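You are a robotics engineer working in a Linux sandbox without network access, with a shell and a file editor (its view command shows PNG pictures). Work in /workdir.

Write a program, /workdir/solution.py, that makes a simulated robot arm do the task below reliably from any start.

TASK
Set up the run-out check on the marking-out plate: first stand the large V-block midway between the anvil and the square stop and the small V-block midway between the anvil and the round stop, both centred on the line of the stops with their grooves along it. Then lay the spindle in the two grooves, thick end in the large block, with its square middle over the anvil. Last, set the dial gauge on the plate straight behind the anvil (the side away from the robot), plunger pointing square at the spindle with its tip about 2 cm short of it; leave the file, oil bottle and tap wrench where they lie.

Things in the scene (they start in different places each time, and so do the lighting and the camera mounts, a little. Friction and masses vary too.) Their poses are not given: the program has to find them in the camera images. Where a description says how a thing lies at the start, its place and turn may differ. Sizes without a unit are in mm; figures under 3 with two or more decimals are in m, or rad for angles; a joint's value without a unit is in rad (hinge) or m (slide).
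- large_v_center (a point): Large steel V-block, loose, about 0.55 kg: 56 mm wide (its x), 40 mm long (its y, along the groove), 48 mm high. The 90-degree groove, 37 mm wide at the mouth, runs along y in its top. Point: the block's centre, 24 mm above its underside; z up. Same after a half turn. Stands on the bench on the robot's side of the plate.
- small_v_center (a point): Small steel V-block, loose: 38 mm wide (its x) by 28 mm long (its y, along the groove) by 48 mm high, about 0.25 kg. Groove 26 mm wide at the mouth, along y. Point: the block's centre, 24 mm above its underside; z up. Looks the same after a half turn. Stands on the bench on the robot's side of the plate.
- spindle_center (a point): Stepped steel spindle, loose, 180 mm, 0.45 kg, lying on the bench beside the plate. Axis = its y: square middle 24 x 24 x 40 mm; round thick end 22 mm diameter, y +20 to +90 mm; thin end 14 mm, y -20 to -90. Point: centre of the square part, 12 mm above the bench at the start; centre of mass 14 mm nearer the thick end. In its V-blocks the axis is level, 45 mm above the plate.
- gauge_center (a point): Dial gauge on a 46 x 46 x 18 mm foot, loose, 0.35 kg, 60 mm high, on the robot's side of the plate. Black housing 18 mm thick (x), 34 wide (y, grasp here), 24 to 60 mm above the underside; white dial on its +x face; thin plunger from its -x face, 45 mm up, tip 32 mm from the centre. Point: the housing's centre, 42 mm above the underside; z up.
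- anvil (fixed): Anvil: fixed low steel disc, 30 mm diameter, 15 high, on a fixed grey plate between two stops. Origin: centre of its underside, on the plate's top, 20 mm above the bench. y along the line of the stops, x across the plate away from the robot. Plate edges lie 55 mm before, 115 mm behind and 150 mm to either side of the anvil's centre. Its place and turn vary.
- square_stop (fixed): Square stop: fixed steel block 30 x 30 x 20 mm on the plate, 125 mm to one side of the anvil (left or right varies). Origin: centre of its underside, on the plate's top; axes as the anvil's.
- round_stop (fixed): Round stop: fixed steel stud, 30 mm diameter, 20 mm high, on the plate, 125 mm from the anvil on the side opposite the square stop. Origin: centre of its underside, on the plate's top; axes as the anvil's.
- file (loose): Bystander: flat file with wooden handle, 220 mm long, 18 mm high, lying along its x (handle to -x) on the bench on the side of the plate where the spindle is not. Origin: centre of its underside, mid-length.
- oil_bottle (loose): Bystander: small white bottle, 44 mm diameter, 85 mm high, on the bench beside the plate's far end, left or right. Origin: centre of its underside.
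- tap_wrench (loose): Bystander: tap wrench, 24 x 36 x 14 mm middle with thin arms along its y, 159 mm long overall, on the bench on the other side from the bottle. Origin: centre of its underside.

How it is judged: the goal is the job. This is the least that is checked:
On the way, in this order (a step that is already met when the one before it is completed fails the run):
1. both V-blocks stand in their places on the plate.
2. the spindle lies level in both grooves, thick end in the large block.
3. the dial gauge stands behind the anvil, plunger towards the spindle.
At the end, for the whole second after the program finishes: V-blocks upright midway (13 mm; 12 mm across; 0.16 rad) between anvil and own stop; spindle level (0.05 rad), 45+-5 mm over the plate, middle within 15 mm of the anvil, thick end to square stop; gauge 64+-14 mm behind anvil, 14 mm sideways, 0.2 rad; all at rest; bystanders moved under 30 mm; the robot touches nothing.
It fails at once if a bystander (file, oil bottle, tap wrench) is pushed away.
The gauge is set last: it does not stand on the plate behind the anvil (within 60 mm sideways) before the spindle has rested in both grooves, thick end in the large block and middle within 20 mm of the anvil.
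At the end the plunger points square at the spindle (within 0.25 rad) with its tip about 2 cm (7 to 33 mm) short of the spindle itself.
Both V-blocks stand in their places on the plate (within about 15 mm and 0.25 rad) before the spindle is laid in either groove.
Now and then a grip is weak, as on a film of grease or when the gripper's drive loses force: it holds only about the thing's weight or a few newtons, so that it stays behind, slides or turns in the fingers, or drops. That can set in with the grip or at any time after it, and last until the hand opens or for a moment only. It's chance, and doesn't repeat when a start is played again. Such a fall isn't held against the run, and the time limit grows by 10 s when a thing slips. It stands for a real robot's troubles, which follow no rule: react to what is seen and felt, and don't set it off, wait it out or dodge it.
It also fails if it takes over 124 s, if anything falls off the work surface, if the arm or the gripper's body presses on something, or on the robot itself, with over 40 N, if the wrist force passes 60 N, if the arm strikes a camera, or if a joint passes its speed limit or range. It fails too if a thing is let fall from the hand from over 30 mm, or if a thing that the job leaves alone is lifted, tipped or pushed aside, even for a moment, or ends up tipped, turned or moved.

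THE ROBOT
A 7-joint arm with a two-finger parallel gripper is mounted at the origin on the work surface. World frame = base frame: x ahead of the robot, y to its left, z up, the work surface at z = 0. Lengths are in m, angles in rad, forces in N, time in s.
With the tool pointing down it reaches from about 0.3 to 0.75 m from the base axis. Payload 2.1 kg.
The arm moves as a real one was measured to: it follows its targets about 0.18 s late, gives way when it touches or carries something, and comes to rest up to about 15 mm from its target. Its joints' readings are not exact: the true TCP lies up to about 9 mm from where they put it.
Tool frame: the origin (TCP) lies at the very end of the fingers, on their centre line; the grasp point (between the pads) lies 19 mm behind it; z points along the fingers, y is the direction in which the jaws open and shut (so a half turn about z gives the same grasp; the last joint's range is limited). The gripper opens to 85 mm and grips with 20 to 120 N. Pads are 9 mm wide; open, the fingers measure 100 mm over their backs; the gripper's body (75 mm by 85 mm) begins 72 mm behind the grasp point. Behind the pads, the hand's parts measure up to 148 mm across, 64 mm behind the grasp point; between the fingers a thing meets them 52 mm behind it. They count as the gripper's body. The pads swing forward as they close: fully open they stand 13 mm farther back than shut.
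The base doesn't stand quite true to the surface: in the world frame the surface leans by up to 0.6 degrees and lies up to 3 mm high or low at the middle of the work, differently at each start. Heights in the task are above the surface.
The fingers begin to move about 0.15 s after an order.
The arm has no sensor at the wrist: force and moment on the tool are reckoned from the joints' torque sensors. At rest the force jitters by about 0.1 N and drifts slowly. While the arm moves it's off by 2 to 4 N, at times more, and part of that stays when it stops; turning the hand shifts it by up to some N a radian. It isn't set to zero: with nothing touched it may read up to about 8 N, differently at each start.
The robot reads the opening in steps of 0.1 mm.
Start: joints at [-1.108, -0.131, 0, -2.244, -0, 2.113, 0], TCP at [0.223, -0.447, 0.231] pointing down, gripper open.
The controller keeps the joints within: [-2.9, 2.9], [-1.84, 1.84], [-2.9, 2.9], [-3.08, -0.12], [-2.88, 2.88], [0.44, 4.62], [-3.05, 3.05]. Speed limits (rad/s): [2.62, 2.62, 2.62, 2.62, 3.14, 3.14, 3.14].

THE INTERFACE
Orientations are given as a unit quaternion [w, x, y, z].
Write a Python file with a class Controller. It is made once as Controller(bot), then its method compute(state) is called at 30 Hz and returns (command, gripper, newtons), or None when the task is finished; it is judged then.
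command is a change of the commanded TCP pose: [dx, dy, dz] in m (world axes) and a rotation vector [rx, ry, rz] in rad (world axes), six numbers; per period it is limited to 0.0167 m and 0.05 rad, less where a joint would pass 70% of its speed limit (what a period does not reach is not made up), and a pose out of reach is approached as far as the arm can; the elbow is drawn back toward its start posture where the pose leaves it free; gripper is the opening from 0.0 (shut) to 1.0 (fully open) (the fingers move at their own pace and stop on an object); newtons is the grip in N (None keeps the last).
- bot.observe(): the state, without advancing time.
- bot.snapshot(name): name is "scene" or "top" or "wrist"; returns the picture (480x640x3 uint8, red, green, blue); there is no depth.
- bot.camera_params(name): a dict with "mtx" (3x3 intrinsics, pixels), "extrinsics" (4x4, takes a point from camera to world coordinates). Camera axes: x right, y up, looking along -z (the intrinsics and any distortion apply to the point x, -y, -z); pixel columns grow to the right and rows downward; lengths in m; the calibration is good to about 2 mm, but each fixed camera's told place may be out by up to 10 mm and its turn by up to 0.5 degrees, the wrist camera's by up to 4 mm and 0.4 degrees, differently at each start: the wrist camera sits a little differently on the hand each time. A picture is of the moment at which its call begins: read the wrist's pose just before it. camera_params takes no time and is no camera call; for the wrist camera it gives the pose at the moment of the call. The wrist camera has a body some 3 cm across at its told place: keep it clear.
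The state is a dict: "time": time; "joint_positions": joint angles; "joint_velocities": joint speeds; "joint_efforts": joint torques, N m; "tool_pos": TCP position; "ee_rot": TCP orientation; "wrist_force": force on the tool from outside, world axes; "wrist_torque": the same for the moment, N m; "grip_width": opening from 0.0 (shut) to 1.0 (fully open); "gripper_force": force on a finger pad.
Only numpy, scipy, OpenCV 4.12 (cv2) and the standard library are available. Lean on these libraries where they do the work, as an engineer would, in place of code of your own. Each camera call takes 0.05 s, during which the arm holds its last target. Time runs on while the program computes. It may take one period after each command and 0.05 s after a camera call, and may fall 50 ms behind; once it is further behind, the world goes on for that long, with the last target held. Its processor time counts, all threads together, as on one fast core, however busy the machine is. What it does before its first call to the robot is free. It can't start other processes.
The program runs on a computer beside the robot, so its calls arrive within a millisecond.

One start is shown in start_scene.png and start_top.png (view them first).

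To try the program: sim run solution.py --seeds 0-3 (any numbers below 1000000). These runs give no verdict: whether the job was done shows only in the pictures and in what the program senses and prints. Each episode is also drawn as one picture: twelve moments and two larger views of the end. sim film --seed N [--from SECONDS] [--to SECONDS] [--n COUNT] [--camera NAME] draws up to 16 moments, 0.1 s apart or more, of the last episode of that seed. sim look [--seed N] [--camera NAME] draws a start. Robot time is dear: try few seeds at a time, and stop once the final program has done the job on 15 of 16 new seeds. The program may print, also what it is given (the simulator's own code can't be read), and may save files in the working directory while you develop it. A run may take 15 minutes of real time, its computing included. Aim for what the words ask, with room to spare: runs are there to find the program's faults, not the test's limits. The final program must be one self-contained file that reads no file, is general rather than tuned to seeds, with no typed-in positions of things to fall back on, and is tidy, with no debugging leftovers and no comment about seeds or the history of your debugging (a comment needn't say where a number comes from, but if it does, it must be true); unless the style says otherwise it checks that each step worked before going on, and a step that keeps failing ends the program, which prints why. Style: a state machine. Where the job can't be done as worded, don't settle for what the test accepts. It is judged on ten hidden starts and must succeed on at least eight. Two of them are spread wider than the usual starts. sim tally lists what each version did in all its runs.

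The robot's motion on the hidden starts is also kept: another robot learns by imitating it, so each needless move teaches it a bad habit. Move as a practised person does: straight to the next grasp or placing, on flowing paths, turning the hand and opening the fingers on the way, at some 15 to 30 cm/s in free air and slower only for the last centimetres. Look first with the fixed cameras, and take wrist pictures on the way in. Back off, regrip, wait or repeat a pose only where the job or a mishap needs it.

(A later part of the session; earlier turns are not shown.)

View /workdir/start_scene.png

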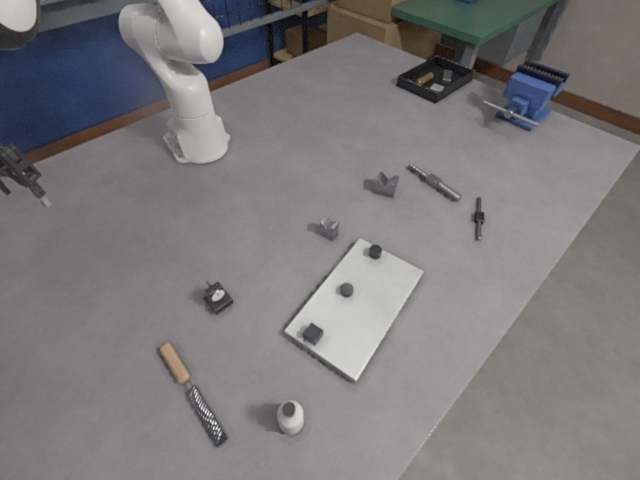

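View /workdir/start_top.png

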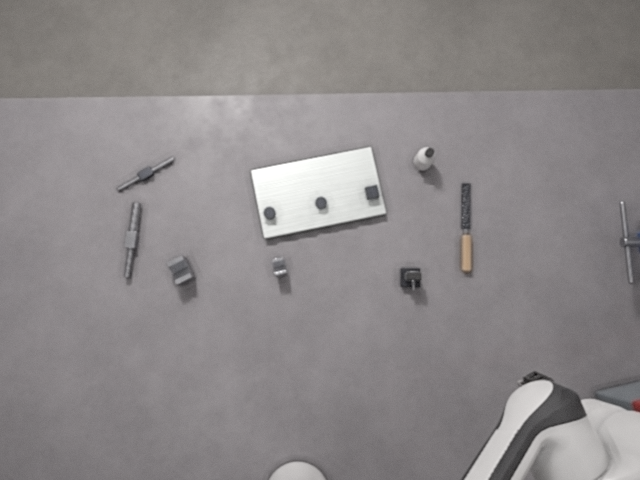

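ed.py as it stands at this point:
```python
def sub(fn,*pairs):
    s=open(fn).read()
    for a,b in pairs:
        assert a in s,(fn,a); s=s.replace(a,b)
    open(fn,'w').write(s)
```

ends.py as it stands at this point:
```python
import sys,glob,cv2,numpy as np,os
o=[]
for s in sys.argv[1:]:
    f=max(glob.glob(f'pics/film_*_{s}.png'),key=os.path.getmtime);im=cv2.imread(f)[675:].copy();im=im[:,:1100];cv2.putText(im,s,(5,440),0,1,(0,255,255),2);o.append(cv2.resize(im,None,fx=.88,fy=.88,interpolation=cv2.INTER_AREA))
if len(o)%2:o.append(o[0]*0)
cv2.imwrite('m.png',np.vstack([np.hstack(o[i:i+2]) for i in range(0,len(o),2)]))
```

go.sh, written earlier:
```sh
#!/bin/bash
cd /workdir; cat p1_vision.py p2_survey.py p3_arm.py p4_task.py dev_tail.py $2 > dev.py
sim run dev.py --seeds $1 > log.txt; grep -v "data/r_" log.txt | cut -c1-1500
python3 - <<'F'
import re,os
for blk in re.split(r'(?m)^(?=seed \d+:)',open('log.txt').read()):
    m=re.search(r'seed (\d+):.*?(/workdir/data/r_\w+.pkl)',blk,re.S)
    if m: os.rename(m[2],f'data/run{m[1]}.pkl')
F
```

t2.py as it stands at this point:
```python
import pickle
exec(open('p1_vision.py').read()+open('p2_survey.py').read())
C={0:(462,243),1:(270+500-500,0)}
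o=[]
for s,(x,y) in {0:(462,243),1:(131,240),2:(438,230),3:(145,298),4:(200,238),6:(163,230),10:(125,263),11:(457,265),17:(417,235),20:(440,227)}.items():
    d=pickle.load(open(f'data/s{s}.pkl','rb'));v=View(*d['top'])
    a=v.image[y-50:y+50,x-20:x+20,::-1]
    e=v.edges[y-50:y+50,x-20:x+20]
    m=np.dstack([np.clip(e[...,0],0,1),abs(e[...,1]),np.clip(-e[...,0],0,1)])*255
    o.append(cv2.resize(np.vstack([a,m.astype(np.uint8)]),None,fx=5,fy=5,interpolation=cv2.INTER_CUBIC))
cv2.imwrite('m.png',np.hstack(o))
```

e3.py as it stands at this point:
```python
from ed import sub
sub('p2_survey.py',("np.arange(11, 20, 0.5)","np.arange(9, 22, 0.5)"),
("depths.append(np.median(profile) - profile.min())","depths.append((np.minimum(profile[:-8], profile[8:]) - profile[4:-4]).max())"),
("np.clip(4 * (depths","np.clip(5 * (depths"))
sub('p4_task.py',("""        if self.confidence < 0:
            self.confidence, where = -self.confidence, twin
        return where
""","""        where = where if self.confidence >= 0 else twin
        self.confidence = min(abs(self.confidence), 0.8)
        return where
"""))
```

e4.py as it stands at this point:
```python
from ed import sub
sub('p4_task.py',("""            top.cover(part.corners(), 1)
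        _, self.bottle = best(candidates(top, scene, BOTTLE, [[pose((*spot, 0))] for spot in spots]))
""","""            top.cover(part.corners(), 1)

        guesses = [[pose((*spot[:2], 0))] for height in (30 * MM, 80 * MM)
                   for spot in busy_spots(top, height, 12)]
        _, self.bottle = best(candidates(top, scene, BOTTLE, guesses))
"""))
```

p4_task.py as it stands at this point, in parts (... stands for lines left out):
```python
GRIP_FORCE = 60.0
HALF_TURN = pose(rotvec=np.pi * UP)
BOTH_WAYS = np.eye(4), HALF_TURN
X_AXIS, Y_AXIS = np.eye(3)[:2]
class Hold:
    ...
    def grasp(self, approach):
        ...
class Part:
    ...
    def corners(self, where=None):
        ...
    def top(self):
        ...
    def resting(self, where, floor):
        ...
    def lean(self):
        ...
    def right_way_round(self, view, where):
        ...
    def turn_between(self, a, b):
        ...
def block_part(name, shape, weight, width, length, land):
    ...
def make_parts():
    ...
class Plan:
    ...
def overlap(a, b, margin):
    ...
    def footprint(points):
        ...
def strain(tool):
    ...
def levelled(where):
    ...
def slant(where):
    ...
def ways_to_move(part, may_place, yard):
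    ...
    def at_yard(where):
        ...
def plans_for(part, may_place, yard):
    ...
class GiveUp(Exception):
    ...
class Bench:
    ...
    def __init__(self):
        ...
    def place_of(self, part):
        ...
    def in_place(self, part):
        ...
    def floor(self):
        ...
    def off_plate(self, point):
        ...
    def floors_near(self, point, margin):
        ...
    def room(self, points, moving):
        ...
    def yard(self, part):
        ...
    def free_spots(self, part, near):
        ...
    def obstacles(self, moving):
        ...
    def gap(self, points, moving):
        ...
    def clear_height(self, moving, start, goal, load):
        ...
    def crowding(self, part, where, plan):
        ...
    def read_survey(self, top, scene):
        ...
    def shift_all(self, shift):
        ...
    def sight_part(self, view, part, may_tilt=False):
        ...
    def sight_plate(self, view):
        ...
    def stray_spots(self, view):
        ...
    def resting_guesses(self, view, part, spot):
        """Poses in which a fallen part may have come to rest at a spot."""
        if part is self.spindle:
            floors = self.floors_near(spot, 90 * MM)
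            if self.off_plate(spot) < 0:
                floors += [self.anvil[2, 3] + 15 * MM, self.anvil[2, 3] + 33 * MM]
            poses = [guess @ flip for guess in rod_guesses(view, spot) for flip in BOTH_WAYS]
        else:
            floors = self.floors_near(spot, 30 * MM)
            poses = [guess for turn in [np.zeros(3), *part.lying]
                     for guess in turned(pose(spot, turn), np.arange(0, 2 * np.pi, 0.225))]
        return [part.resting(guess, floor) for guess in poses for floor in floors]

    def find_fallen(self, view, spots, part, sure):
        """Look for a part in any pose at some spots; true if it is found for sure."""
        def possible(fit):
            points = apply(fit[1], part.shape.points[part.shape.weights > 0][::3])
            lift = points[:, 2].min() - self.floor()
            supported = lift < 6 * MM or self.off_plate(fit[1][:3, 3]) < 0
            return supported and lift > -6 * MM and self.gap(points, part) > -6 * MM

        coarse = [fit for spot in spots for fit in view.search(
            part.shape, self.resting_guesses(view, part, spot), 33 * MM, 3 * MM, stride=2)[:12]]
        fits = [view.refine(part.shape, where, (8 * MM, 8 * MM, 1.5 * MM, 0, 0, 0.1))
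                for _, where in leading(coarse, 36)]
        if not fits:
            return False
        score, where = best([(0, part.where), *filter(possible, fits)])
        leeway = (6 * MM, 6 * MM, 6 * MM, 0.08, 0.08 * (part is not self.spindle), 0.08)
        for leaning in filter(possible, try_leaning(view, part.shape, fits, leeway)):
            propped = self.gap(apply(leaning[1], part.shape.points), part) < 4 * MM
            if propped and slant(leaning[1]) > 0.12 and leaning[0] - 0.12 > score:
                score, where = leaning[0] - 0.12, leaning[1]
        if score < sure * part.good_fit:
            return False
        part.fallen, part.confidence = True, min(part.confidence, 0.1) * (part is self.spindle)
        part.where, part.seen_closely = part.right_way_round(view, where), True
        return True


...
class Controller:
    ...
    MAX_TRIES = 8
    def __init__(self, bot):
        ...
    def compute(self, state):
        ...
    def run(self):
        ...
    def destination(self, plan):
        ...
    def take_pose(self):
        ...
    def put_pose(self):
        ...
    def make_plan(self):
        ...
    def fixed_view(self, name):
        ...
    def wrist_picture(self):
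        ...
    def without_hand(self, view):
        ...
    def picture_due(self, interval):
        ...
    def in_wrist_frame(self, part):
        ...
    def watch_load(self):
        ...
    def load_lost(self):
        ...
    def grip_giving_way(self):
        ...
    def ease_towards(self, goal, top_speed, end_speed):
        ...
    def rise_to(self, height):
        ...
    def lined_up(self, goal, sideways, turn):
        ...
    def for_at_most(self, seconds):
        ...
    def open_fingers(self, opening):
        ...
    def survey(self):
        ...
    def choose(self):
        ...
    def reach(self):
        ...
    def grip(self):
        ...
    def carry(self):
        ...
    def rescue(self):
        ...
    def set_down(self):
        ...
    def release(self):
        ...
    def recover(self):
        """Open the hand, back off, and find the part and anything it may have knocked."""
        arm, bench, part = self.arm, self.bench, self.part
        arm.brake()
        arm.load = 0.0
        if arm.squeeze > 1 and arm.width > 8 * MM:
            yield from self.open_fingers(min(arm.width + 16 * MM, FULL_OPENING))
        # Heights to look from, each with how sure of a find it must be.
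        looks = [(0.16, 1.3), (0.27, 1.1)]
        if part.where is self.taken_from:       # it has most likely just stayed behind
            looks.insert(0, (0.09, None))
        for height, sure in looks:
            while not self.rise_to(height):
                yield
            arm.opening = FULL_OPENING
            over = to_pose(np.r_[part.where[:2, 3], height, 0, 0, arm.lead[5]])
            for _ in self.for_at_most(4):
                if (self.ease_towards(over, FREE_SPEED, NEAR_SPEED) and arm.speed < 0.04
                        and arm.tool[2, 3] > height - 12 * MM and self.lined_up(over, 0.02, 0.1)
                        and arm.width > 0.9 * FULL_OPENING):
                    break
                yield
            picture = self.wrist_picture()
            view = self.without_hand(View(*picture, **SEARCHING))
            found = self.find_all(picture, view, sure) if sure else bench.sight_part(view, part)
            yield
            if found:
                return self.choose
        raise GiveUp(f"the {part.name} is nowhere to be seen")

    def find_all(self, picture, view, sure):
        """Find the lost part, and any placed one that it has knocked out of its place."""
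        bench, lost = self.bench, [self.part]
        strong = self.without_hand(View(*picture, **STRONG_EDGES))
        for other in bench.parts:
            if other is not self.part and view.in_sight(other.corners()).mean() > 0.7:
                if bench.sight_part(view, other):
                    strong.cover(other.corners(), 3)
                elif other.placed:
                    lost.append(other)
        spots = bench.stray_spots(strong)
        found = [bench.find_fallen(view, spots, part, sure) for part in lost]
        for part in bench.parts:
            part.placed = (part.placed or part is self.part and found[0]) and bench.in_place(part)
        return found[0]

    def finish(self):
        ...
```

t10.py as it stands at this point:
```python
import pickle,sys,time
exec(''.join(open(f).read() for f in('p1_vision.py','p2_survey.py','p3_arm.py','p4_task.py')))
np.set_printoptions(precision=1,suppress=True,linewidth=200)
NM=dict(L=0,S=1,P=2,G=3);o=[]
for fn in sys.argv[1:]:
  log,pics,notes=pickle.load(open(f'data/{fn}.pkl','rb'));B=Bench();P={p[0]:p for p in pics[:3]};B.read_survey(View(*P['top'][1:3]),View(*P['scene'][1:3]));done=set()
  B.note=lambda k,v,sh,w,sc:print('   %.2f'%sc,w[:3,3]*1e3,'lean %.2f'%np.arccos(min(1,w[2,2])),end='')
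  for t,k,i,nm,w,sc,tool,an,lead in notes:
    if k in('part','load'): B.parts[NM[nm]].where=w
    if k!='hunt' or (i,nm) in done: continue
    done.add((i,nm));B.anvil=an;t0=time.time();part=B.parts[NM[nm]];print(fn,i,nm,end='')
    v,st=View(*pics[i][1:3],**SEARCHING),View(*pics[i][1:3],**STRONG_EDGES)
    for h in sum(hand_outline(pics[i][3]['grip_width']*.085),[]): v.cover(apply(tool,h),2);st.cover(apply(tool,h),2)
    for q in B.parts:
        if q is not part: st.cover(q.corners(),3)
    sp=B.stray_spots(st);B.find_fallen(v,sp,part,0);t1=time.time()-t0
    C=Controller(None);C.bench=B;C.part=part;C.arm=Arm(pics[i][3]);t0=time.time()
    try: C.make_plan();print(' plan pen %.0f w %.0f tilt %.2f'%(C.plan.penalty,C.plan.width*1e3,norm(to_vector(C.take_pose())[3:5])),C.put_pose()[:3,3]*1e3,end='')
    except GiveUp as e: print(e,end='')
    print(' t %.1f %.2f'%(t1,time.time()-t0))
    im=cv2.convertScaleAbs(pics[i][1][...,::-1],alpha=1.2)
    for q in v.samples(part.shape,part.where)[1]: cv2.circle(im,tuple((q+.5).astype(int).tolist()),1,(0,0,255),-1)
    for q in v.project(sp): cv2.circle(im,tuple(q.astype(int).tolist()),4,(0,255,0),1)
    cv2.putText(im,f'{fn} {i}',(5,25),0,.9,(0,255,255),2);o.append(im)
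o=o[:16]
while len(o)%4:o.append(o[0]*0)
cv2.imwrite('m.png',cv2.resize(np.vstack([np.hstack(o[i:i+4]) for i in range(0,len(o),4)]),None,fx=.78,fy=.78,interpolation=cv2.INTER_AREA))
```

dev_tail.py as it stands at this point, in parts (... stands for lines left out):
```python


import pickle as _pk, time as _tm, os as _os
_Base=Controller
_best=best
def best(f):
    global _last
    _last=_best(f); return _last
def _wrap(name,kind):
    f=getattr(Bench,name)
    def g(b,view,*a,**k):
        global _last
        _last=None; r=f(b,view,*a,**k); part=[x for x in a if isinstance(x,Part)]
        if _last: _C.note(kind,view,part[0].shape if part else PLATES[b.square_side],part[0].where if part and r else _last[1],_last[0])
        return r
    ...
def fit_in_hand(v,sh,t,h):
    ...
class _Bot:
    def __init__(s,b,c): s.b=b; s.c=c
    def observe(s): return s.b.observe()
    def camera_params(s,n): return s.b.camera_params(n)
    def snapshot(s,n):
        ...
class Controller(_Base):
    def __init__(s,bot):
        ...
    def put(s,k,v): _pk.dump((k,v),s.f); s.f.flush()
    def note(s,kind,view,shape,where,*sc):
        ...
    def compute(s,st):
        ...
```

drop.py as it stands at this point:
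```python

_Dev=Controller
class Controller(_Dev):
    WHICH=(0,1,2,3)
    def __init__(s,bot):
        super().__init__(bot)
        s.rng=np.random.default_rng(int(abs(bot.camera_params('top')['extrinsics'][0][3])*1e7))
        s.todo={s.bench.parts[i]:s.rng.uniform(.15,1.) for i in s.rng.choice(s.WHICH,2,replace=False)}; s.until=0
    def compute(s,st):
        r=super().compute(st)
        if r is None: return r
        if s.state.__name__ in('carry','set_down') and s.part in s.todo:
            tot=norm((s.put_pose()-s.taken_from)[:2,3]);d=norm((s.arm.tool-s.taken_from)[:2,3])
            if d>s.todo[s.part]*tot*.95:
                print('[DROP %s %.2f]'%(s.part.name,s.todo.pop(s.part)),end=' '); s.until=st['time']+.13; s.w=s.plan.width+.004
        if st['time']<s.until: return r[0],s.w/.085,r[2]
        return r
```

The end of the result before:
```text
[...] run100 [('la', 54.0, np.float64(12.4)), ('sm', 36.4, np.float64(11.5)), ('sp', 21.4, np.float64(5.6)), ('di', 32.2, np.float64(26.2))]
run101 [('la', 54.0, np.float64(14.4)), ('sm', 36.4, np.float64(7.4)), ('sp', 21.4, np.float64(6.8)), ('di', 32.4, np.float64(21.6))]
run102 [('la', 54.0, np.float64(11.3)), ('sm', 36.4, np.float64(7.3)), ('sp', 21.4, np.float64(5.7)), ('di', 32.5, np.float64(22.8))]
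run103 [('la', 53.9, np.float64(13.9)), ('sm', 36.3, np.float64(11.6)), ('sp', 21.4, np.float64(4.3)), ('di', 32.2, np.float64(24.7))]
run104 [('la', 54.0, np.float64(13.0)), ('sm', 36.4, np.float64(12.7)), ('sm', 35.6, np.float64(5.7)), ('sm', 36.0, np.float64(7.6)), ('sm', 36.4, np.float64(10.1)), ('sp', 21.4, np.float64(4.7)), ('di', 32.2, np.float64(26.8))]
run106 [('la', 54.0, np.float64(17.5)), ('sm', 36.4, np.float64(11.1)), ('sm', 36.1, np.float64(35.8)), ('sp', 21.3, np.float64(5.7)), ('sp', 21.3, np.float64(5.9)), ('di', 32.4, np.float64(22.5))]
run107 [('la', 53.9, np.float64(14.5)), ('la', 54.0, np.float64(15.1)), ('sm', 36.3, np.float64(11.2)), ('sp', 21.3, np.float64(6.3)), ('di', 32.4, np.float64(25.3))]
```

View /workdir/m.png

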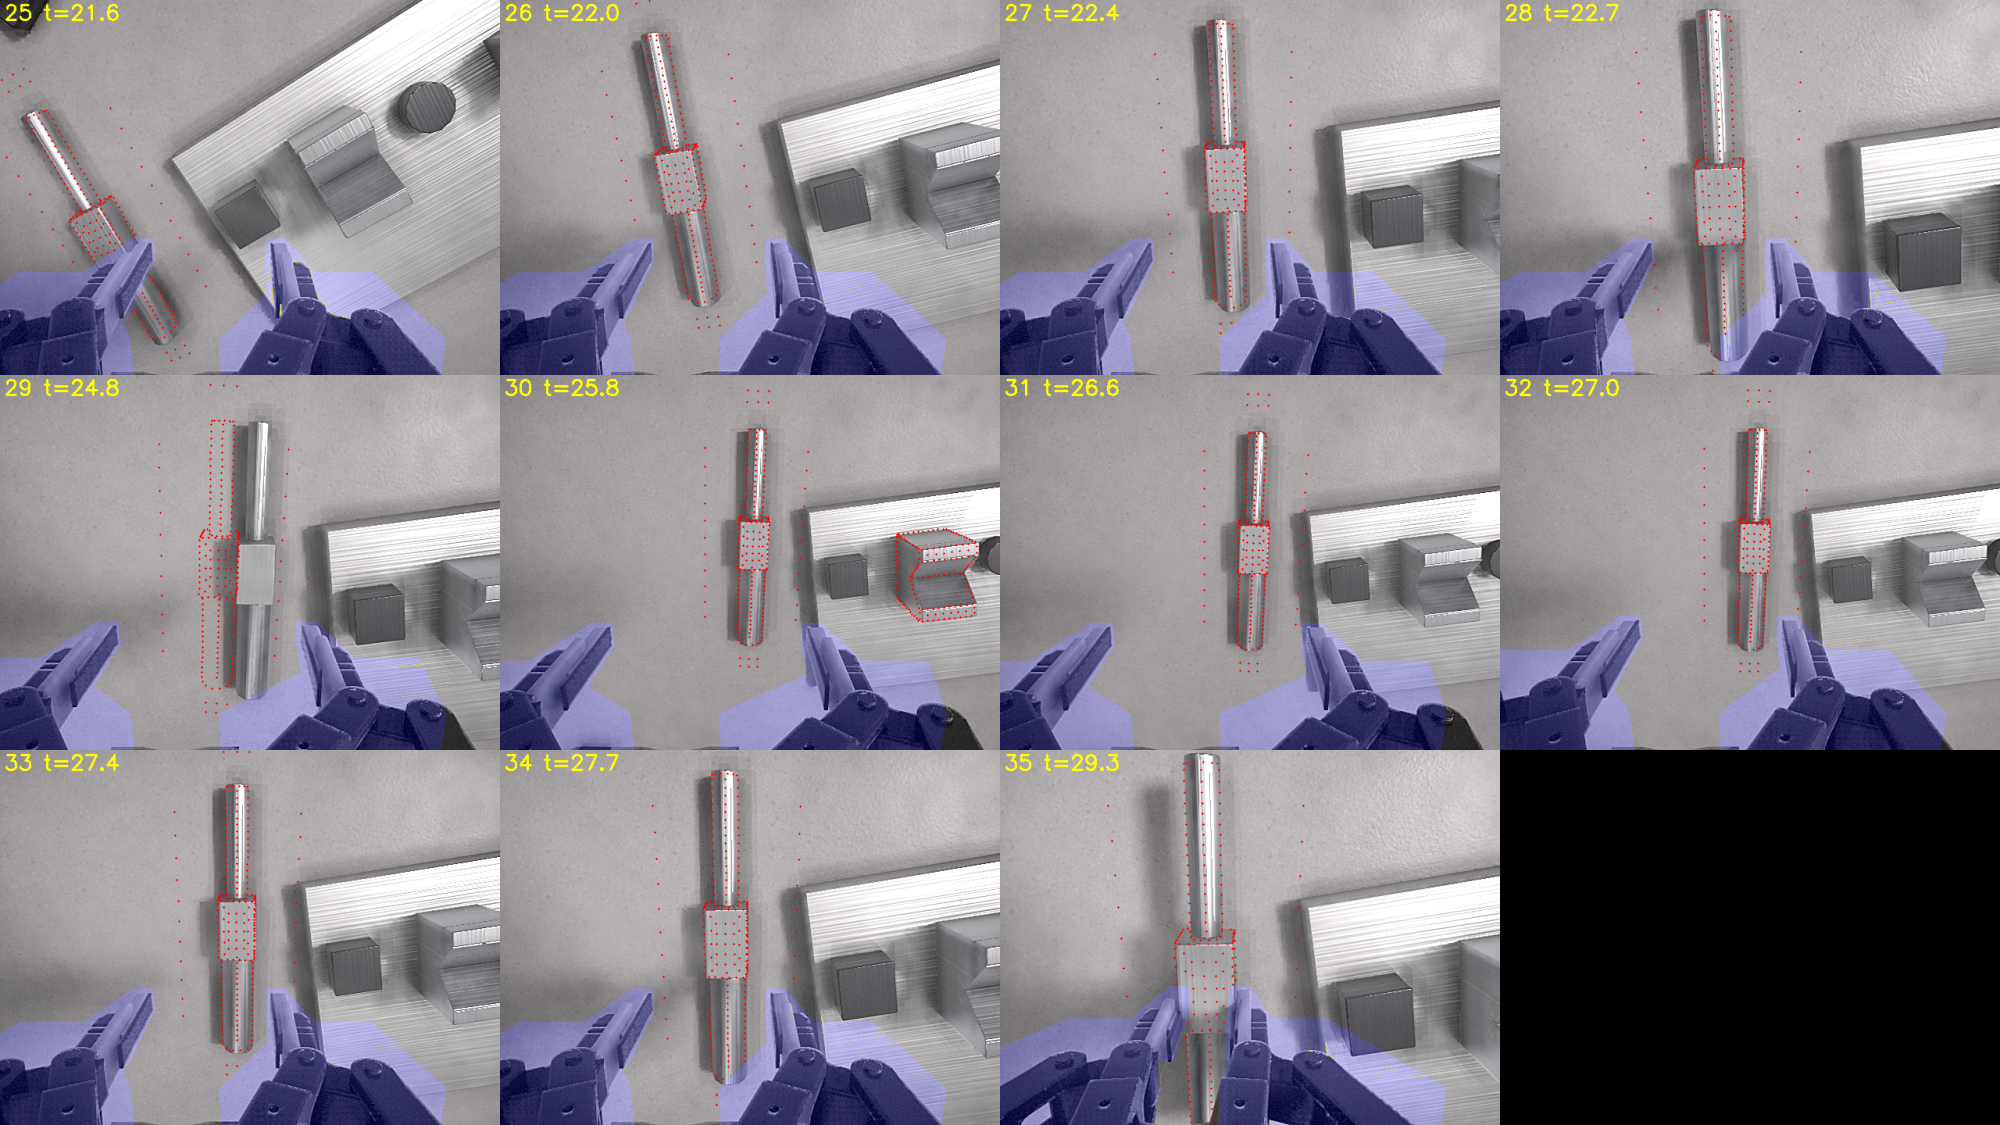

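```bash
cd /workdir; export OMP_NUM_THREADS=1; cat > t15.py <<'EOF'
import pickle,sys,glob
exec(''.join(open(f).read() for f in('p1_vision.py','p2_survey.py','p3_arm.py','p4_task.py')))
for fn in sorted(glob.glob('data/run*.pkl')):
  log,pics,notes=pickle.load(open(fn,'rb'));C=Controller(None);out=[]
  try: C.arm=Arm(pics[0][3]);err=camera_error(View(*pics[0][1:3],**CLOSE_UP),C.arm.tool)
  except Exception as e: print(fn,e);continue
  for t,k,i,nm,w,sc,tool,an,lead in notes:
    if nm=='P' and k=='load': break
    if nm=='P' and k=='part' and sc[0]>.58:
      C.arm=arm=Arm(pics[i][3]);pic=pics[i][1],dict(mtx=pics[i][2]['mtx'],extrinsics=nudged(np.array(pics[i][2]['extrinsics']),-arm.tool[:3,:3]@err))
      v=C.without_hand(View(*pic,**CLOSE_UP))
      if w[0,1]<0: w=w@HALF_TURN
      f=w@HALF_TURN
      out.append('%5.2f %5.2f %5.2f |'%(v.score(SPINDLE,w)-v.score(SPINDLE,f),thick_end_vote(v,w),v.score(SPINDLE_OUTLINE,w)-v.score(SPINDLE_OUTLINE,f)))
  print(fn[8:-4].ljust(4),*out[:6])
EOF
python3 t15.py
```

```text
0     0.09  0.17 -0.05 |  0.09  0.40  0.07 |  0.02  0.12  0.06 | -0.02  0.04  0.14 |
1     0.16  0.33 -0.01 |  0.22  0.21  0.06 |  0.16  0.38  0.08 |  0.11  0.41  0.11 |
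100   0.08  0.19 -0.04 |  0.12  0.46 -0.00 |  0.16  0.15  0.08 |  0.23  0.07  0.14 |
101   0.15  0.14  0.04 |  0.10  0.19  0.09 |  0.03  0.11  0.04 |  0.03 -0.00 -0.00 |
102  -0.11 -0.03 -0.19 |  0.24  0.20  0.01 |  0.19  0.17  0.09 |
103   0.12  0.59  0.05 |  0.05  0.26  0.10 |  0.03  0.08  0.01 |  0.04 -0.21 -0.03 |
104   0.11  0.00  0.07 |  0.10  0.05  0.12 |  0.05  0.04  0.10 |  0.03  0.01  0.10 |
105 
106   0.10  0.19 -0.07 |  0.04 -0.02 -0.07 |  0.14  0.01 -0.03 | -0.00 -0.13 -0.04 |  0.07  0.09  0.04 |  0.08  0.08  0.04 |
107   0.09  0.00  0.04 |  0.06  0.08 -0.01 |  0.08  0.14  0.07 | -0.01  0.18  0.12 |
2     0.10 -0.01 -0.03 |  0.15  0.48  0.07 |  0.19  0.44  0.06 |  0.19  0.46  0.10 |
3     0.27  0.00  0.00 |  0.15  0.19  0.06 |  0.08  0.18  0.06 |  0.15  0.09 -0.02 |
4     0.03  0.15 -0.02 |  0.30  0.48  0.08 |  0.10  0.35  0.04 |  0.17  0.46  0.14 |
5     0.04  0.22 -0.11 |  0.04  0.05  0.09 |  0.08 -0.09  0.11 |  0.07 -0.05 -0.06 |
6     0.09  0.08  0.05 |  0.11  0.23  0.03 |  0.08  0.21  0.03 | -0.01  0.44  0.10 |
7     0.16  0.21  0.08 |  0.04  0.39  0.04 |  0.12  0.16  0.06 | -0.11  0.25 -0.03 |
8     0.13  0.05  0.01 |  0.11  0.08  0.09 |  0.02  0.02  0.05 |  0.11  0.20  0.08 |
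```

```bash
cd /workdir; export OMP_NUM_THREADS=1; cat > e8.py <<'EOF'
from ed import sub
sub('p4_task.py',("""        return [part.resting(guess, floor) for guess in poses for floor in floors]
""","""        guesses = [part.resting(guess, floor) for guess in poses for floor in floors]
        if part is not self.spindle and abs(self.off_plate(spot)) < 45 * MM:
            guesses += self.leaning_guesses(part, spot)
        return guesses

    def leaning_guesses(self, part, spot):
        \"\"\"Poses in which a part leans on the edge of the plate that is nearest to a spot.\"\"\"
        _, y, _ = apply(inv(self.anvil), spot)
        edge = X_AXIS if np.isclose(abs(y) - 150 * MM, self.off_plate(spot)) else Y_AXIS
        frame = pose(spot, yaw_of(self.anvil) * UP)
        return [part.resting(frame @ pose(rotvec=tilt * edge) @ pose(rotvec=side), self.floor())
                for tilt in np.arange(1, 7) * np.pi / 14
                for side in Rotation.create_group("O").as_rotvec()]

    def may_rest(self, part, where):
        \"\"\"Whether a part could stay in a pose: on something, and not inside anything.\"\"\"
        edges = part.shape.points[part.shape.weights > 0][::3]
        points = apply(where, np.vstack([edges, 0.7 * edges]))
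        lift, gap = points[:, 2].min() - self.floor(), self.gap(points, part)
        supported = lift < 6 * MM or self.off_plate(where[:3, 3]) < 0
        propped = slant(where) < 0.12 or part.lean() > 0.7 and part is self.gauge or gap < 4 * MM
        return supported and propped and min(lift, gap) > -6 * MM
"""),
("""        def possible(fit):
            points = apply(fit[1], part.shape.points[part.shape.weights > 0][::3])
            lift = points[:, 2].min() - self.floor()
            supported = lift < 6 * MM or self.off_plate(fit[1][:3, 3]) < 0
            return supported and lift > -6 * MM and self.gap(points, part) > -6 * MM

""",""),
("""        fits = [view.refine(part.shape, where, (8 * MM, 8 * MM, 1.5 * MM, 0, 0, 0.1))
                for _, where in leading(coarse, 36)]
        if not fits:
            return False
        score, where = best([(0, part.where), *filter(possible, fits)])
""","""        coarse = (fit for fit in leading(coarse, 200) if self.may_rest(part, fit[1]))
        fits = [view.refine(part.shape, where, (8 * MM, 8 * MM, 1.5 * MM, 0, 0, 0.1))
                for _, where in itertools.islice(coarse, 30)]
"""),
("""        for leaning in filter(possible, try_leaning(view, part.shape, fits, leeway)):
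            propped = self.gap(apply(leaning[1], part.shape.points), part) < 4 * MM
            if propped and slant(leaning[1]) > 0.12 and leaning[0] - 0.12 > score:
                score, where = leaning[0] - 0.12, leaning[1]
""","""        # With more freedom a wrong fit scores higher too, so these start behind.
        fits += [(score - 0.12, where) for score, where in try_leaning(view, part.shape, fits, leeway)]
        score, where = best([(0, part.where)] + [fit for fit in fits if self.may_rest(part, fit[1])])
"""),
("""            if other is not self.part and view.in_sight(other.corners()).mean() > 0.7:
                if bench.sight_part(view, other):
                    strong.cover(other.corners(), 3)
                elif other.placed:
                    lost.append(other)
""","""            if other is self.part:
                continue
            if view.in_sight(other.corners()).mean() < 0.7 or bench.sight_part(view, other):
                strong.cover(other.corners(), 3)
            elif other.placed:
                lost.append(other)
"""),
("""            looks.insert(0, (0.09, None))
""","""            looks.insert(0, (0.09, None))
            part.seen_closely = False
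"""))
sub('t10.py',("  B.note=lambda k,v,sh,w,sc:print('   %.2f'%sc,w[:3,3]*1e3,'lean %.2f'%np.arccos(min(1,w[2,2])),end='')\n",""),
("NM=dict","_b=best\ndef best(f):\n    global last\n    last=_b(f);return last\nNM=dict"),
("t1=time.time()-t0\n","t1=time.time()-t0;print('  %.2f'%last[0],part.where[:3,3]*1e3,'lean %.2f slant %.2f'%(part.lean(),slant(part.where)),'was %.2f'%sc[0],end='')\n"),
("done.add((i,nm));","if len(done)>=(3 if fn=='drop105' else 9): continue\n    done.add((i,nm));"),
("o=o[:16]\n",""),("fx=.78,fy=.78","fx=.7,fy=.7"))
EOF
python3 e8.py; ls data/*.pkl | grep -v "/s[0-9]"; python3 t10.py drop5 drop6 drop7 drop8 drop104 drop105 drop106 drop107
```

View /workdir/m.png

```text
data/drop104.pkl
data/drop105.pkl
data/drop106.pkl
data/drop107.pkl
data/drop5.pkl
data/drop6.pkl
data/drop7.pkl
data/drop8.pkl
data/fly.pkl
data/lab.pkl
data/old0.pkl
data/old1.pkl
data/old5.pkl
data/old8.pkl
data/run0.pkl
data/run1.pkl
data/run100.pkl
data/run101.pkl
data/run102.pkl
data/run103.pkl
data/run104.pkl
data/run105.pkl
data/run106.pkl
data/run107.pkl
data/run2.pkl
data/run3.pkl
data/run4.pkl
data/run5.pkl
data/run6.pkl
data/run7.pkl
data/run8.pkl
drop5 16 S  0.75 [569.3 -51.6  13.7] lean 1.57 slant 0.00 was 0.75 plan pen 14 w 38 tilt 0.00 [ 342.5 -234.3    5.3] t 1.0 0.05
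drop5 56 S  0.58 [ 462.3 -173.5   16.1] lean 1.57 slant 0.00 was 0.55 plan pen 0 w 38 tilt 0.79 [ 341.2 -227.4   18.2] t 0.7 0.04
drop5 57 S  0.57 [ 462.5 -178.3   15.6] lean 1.57 slant 0.00 was 0.60 plan pen 0 w 38 tilt 0.79 [ 341.2 -227.4   18.2] t 0.9 0.04
drop5 94 P  1.14 [ 535.2 -139.8   12.3] lean 0.00 slant 0.00 was 1.17 plan pen 0 w 24 tilt 0.00 [693.5 -39.   60.4] t 0.8 0.01
drop6 8 L  0.48 [ 609.5 -170.3   24. ] lean 1.57 slant 0.00 was 0.52 plan pen 14 w 56 tilt 0.00 [ 370.9 -312.4   12.9] t 1.1 0.04
drop6 9 L  0.59 [ 609.1 -172.5   23.7] lean 1.57 slant 0.00 was 0.61 plan pen 14 w 56 tilt 0.00 [ 370.9 -312.4   12.9] t 1.1 0.05
drop6 32 L  0.77 [ 366.5 -261.    27.6] lean 0.00 slant 0.00 was 0.75 plan pen 0 w 56 tilt 0.00 [696.5 -42.5  36.9] t 0.5 0.01
drop6 68 G  0.80 [759.5  15.6  68.9] lean 0.00 slant 0.00 was 0.77 plan pen 0 w 34 tilt 0.00 [767.1  14.3  53.9] t 2.8 0.01
drop7 8 L  0.70 [603.2 125.7  45. ] lean 0.00 slant 0.00 was 0.77 plan pen 0 w 56 tilt 0.00 [624.1 140.5  31.6] t 1.6 0.01
drop7 30 P  1.26 [462.7 -49.1  13.9] lean 0.00 slant 0.00 was 1.27 plan pen 0 w 24 tilt 0.00 [620.9  90.9  62.2] t 0.8 0.01
drop7 30 S  0.69 [620.3  25.9  47.3] lean 0.00 slant 0.00 was 0.68 plan pen 0 w 38 tilt 0.00 [612.2  15.9  37.2] t 0.8 0.01
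drop8 16 S  0.71 [557.3  35.9  18.8] lean 1.57 slant 0.00 was 0.62 plan pen 0 w 28 tilt 0.79 [362.5 118.6  14. ] t 1.3 0.01
drop8 31 S  0.69 [443.2 -54.   20.3] lean 1.57 slant 0.00 was 0.66 plan pen 0 w 28 tilt 0.79 [ 366.8 -107.2   14. ] t 0.4 0.01
drop8 64 P  1.11 [ 569.4 -116.7   13.9] lean 0.00 slant 0.00 was 1.13 plan pen 0 w 24 tilt 0.00 [671.5 -35.7  60.6] t 0.6 0.01
drop104 18 S  0.73 [603.6  -3.3  14.5] lean 1.57 slant 0.00 was 0.73 plan pen 14 w 38 tilt 0.00 [372.4 -75.5   4.3] t 0.9 0.04
drop105 15 S  0.49 [665.2  39.4  50.2] lean 1.55 slant 0.07 was 0.41 plan pen 0 w 28 tilt 0.78 [329.  186.6  14.8] t 0.9 0.02
drop105 16 S  0.62 [633.9 -48.6  32.2] lean 0.90 slant 0.67 was 0.58 plan pen 0 w 28 tilt 0.45 [336.4 179.6  13.1] t 1.0 0.02
drop105 22 S  0.43 [631.4 -45.9  31.5] lean 1.12 slant 0.45 was 0.54 plan pen 0 w 28 tilt 0.56 [336.9 178.8  13.6] t 1.1 0.02
drop106 16 S  0.74 [567.1  48.8  45.3] lean 0.00 slant 0.00 was 0.73 plan pen 0 w 38 tilt 0.00 [602.9  72.7  35. ] t 1.2 0.01
drop106 30 P  1.44 [ 563.7 -189.7   14.4] lean 0.00 slant 0.00 was 1.42 plan pen 0 w 24 tilt 0.00 [601.8  -2.5  61.8] t 0.7 0.01
drop107 8 L  0.71 [581.9 -53.5  21.8] lean 0.00 slant 0.00 was 0.72 plan pen 0 w 56 tilt 0.00 [680.7 -52.8  32. ] t 1.4 0.01
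```

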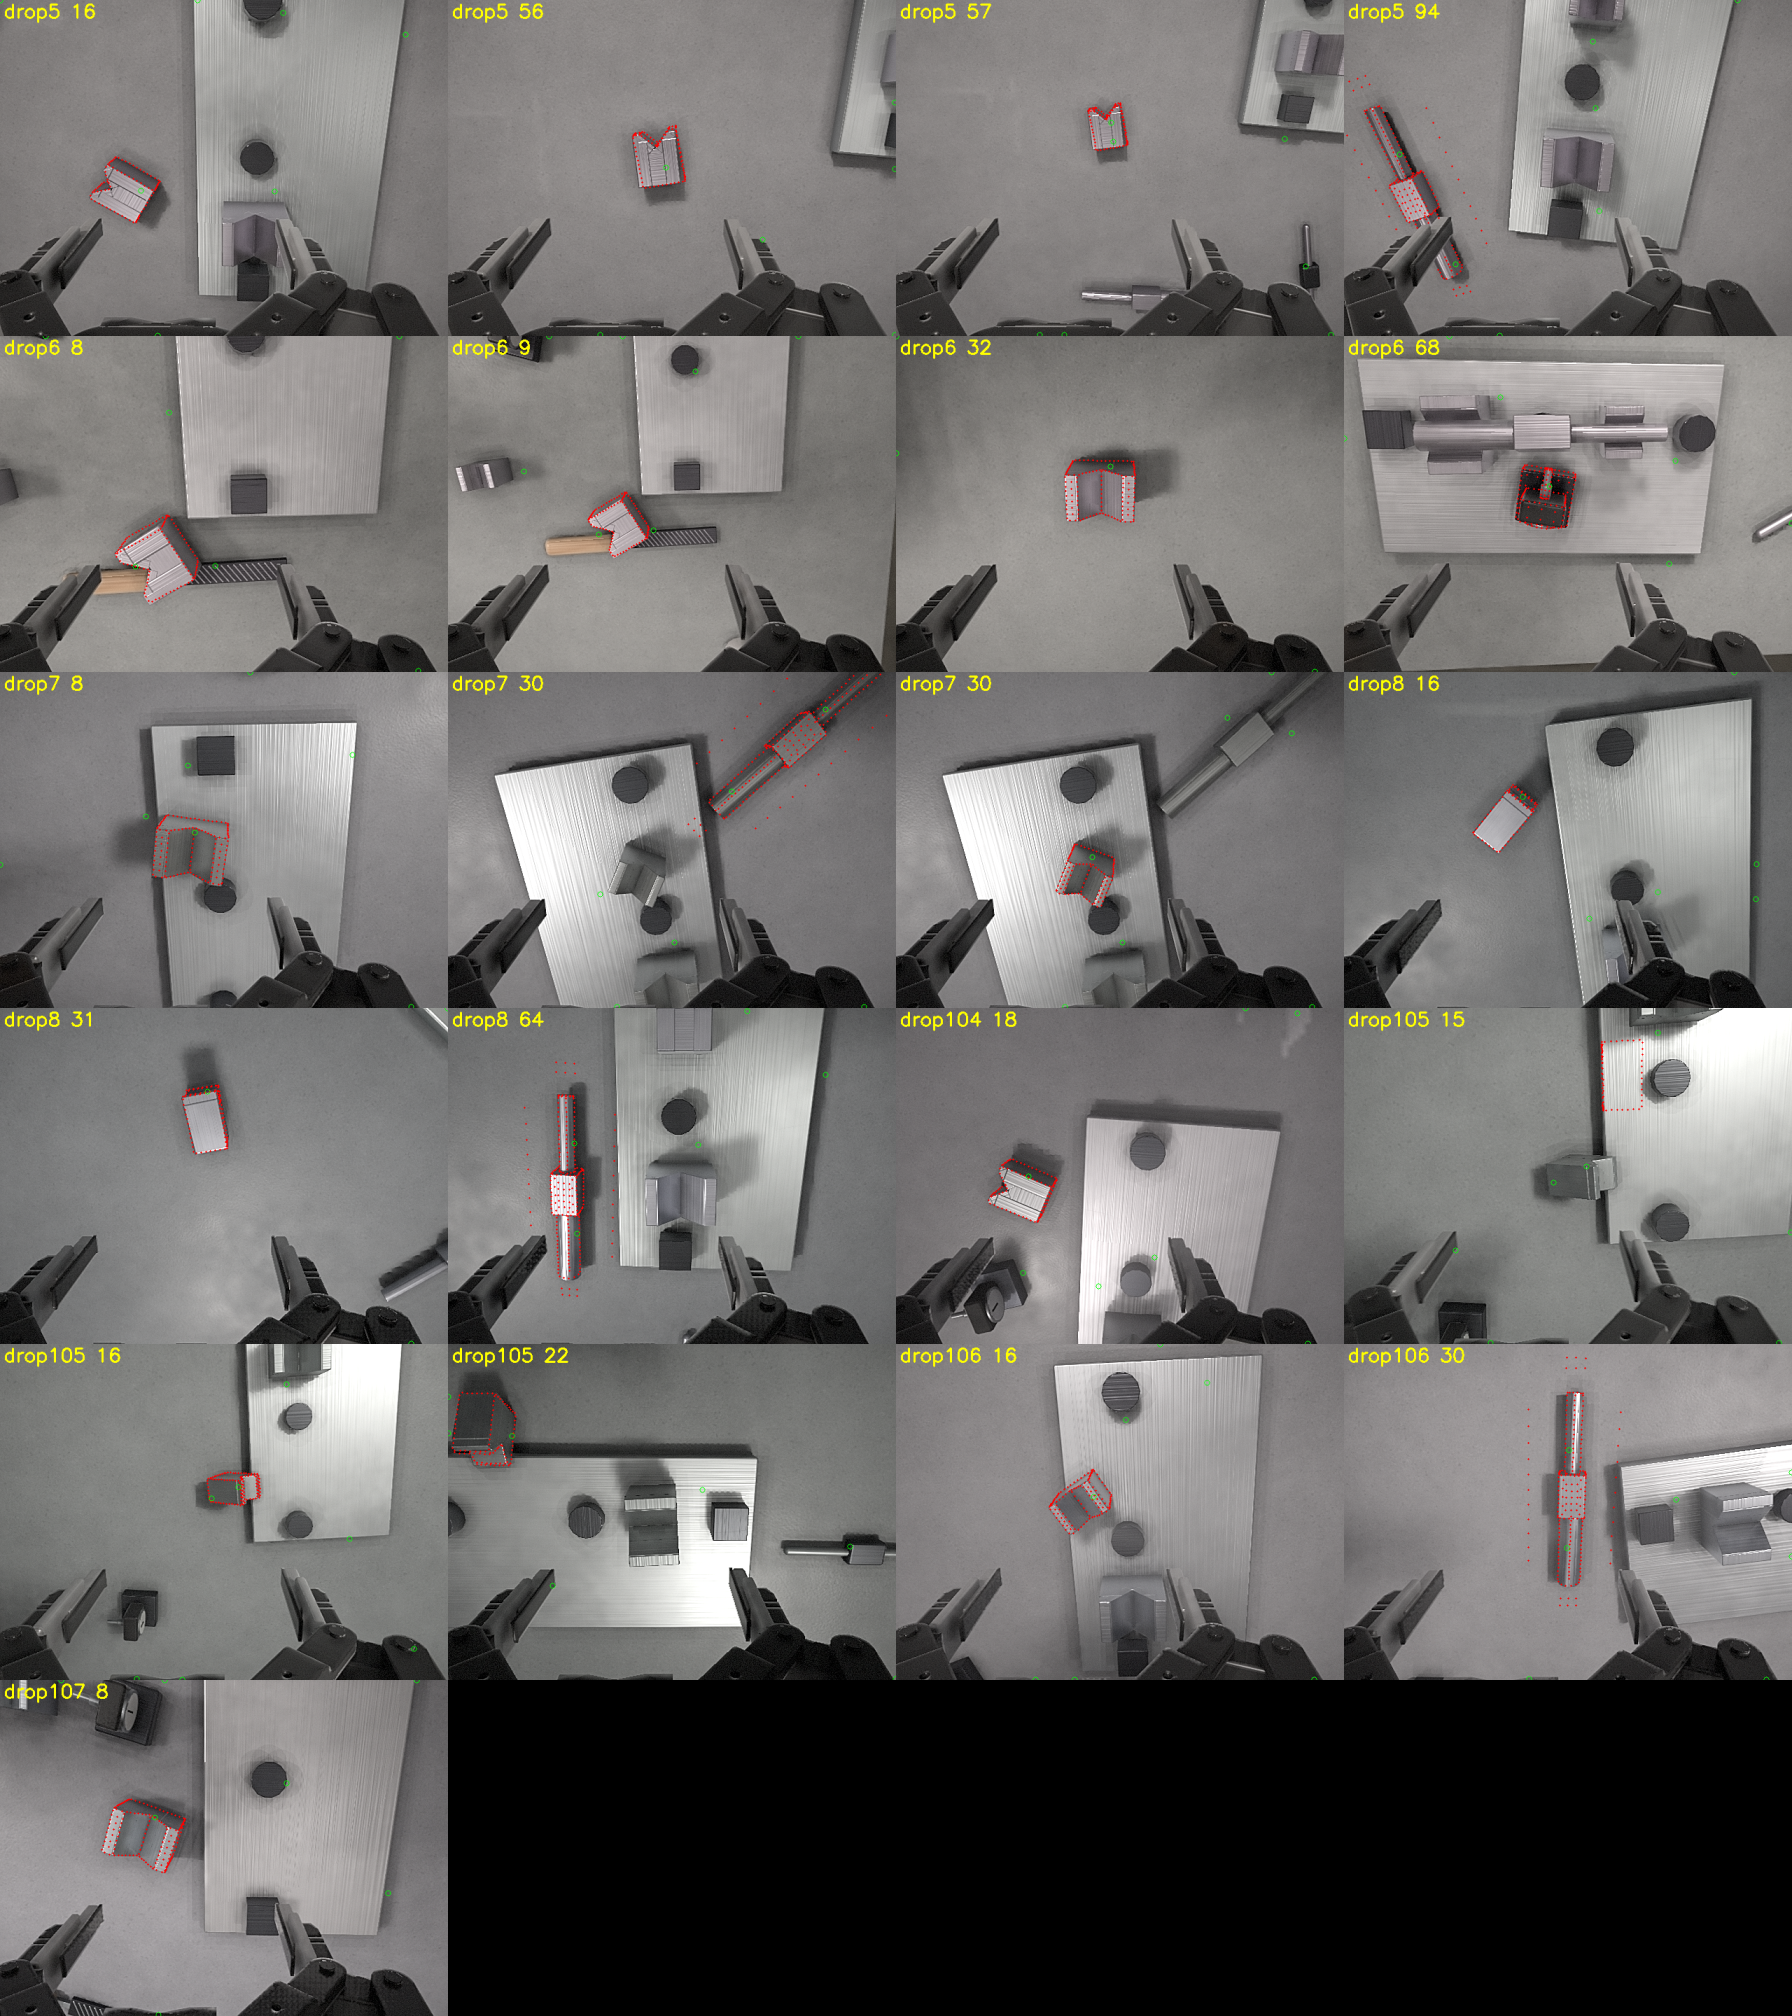

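```bash
cd /workdir; cat > e9.py <<'EOF'
from ed import sub
sub('p4_task.py',("""        propped = slant(where) < 0.12 or part.lean() > 0.7 and part is self.gauge or gap < 4 * MM
""","""        propped = gap < 4 * MM or slant(where) < (0.3 if part is self.gauge else 0.12)
"""),
("""        fits += [(score - 0.12, where) for score, where in try_leaning(view, part.shape, fits, leeway)]
        score, where = best([(0, part.where)] + [fit for fit in fits if self.may_rest(part, fit[1])])
""","""        fits += [(score - 0.12, where)
                 for score, where in try_leaning(view, part.shape, fits, leeway)]
        score, where = best([(0, None)] + [fit for fit in fits if self.may_rest(part, fit[1])])
"""))
EOF
python3 e9.py; awk 'length>100{print FILENAME":"FNR": "$0}' p[1-4]*.py; sed -i 's/WHICH=(0,1,2,3)/WHICH=(2,3)/; s/uniform(.15,1.)/uniform(.1,.85)/' drop.py; ./go.sh 105 drop2.py;  ./go.sh 108-110 drop.py; python3 ends.py 105 108 109 110; sim tally | tail -3
```

View /workdir/m.png

```text
seed 105: ran (38.78 s, 2.47 s of it while the program computed)
  peaks (forces smoothed over 0.04 s; joint_speed as a share of its limit): {'wrist_N': 11.04, 'joint_speed': 0.47}
    survey@0.0 reach:la0@1.8 grip@5.5 carry@6.0 [WEAK large V-block 0.58 @7.1] set_down@7.2 release@8.3 reach:sm0@8.8 grip@11.2 carry@11.7 [DROP small V-block 0.17 @12.6] recover@13.1 reach:sm0@15.2 grip@17.1 carry@17.5 release@17.8 grip@18.2 carry@18.6 set_down@19.6 release@20.8 reach:sp0@21.3 grip@24.2 carry@24.6 set_down@27.4 release@28.8 reach:di0@29.2 grip@32.0 carry@32.5 set_down@34.7 release@36.3 finish@36.8 The run-out check is set up.
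    end@37.5 
    large V-block True 1 [-4.7 63.4 27.3] 0.008; small V-block True 3 [  0.3 -59.9  24.4] -3.125; spindle True 1 [-1.5 -1.6 42.1] 0.035; dial gauge True 1 [63.1  0.  38.8] -0.025; 
seed 105 drawn, picture: /workdir/pics/film_57_105.png
1 run
seed 108: ran (26.28 s, 5.4 s of it while the program computed)
  peaks (forces smoothed over 0.04 s; joint_speed as a share of its limit): {'wrist_N': 12.86, 'joint_speed': 0.48}
    survey@0.0 reach:la0@1.7 grip@5.3 carry@5.8 set_down@7.0 release@8.1 reach:sm0@8.6 grip@10.3 carry@10.8 set_down@12.0 release@13.2 reach:sp0@13.7 grip@16.1 carry@16.5 [DROP spindle 0.48] recover@18.6 Giving up: the spindle is nowhere to be seen.
    
    large V-block False 1 [ 2.6 66.9 23.7] 0.33; small V-block False 1 [ -2.5 -74.9  23.4] -0.352; spindle False 1 [ -8.5 -58.3  91.1] -0.456; dial gauge False 0 [-129.7  -59.6   18.7] 0.115; 
seed 109: ran (37.08 s, 5.07 s of it while the program computed)
  peaks (forces smoothed over 0.04 s; joint_speed as a share of its limit): {'wrist_N': 12.85, 'joint_speed': 0.55}
    survey@0.0 reach:la0@1.9 grip@5.4 carry@5.9 set_down@7.5 release@8.9 reach:sm0@9.4 grip@11.5 carry@11.9 set_down@13.9 release@15.5 reach:sp0@16.0 grip@18.8 recover@18.9 reach:sp0@21.2 grip@22.8 carry@23.2 [DROP spindle 0.76] set_down@25.3 recover@25.5 reach:sp0@29.3 grip@31.0 recover@31.7 Giving up: the spindle is nowhere to be seen.
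    
    large V-block True 1 [  6.2 -62.3  21.6] -0.008; small V-block True 1 [ 4.9 57.1 17.2] 0.022; spindle False 3 [  2.8 -26.8  54.8] 3.137; dial gauge False 0 [-228.6  -23.6   18.7] 0.222; 
seed 110: ran (94.82 s, 13.63 s of it while the program computed)
  peaks (forces smoothed over 0.04 s; joint_speed as a share of its limit): {'wrist_N': 15.49, 'joint_speed': 0.46}
    survey@0.0 reach:la0@1.7 grip@4.7 carry@5.1 set_down@6.5 release@7.9 reach:sm0@8.4 grip@10.7 carry@11.1 set_down@12.5 release@13.8 reach:sp0@14.3 grip@17.2 carry@17.6 set_down@19.9 [DROP spindle 0.85] recover@20.4 reach:sp0@24.2 grip@25.9 carry@26.3 set_down@26.7 release@27.7 reach:di0@28.1 grip@31.0 carry@31.4 [DROP dial gauge 0.47] recover@33.5 reach:sp15@40.8 grip@43.2 carry@43.6 set_down*@45.4 release@46.9 reach:la0@47.2 grip@50.3 carry@50.7 set_down@51.0 release@52.2 reach:sp0@52.7 grip@55.2 carry@55.6 set_down@57.7 release@58.8 reach:di0@59.3 recover@61.1 reach:sp15@66.9 grip@68.8 carry@69.2 set_down*@71.1 release@72.7 reach:sm0@73.0 grip@76.4 carry@76.8 set_down@77.1 release@78.2 reach:sp0@78.7 grip@81.4 carry@81.8 set_down@83.9 release@85.0 reach:di0@85.4 recover@87.3 Giving up: the dial gauge is nowhere to be seen.
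    
    large V-block True 2 [ -0.1 -63.8  23.6] 0.004; small V-block False 2 [ 1.8 51.8 21.5] -3.14; spindle False 6 [ 1.9 -8.  45.7] 3.138; dial gauge False 3 [ 70.  114.2  20.9] -0.005; 
seed 108 drawn, picture: /workdir/pics/film_60_108.png
seed 109 drawn, picture: /workdir/pics/film_60_109.png
seed 110 drawn, picture: /workdir/pics/film_60_110.png
3 run
version 10, dev.py: 1 runs, on seeds 105; peak wrist force 11 N, highest fall 43 mm, largest shift of a thing to be left alone 0 mm
version 11, dev.py: 3 runs, on seeds 108-110; peak wrist force 16 N, highest fall 19 mm, largest shift of a thing to be left alone 0 mm
The program as it stands hasn't run.
```

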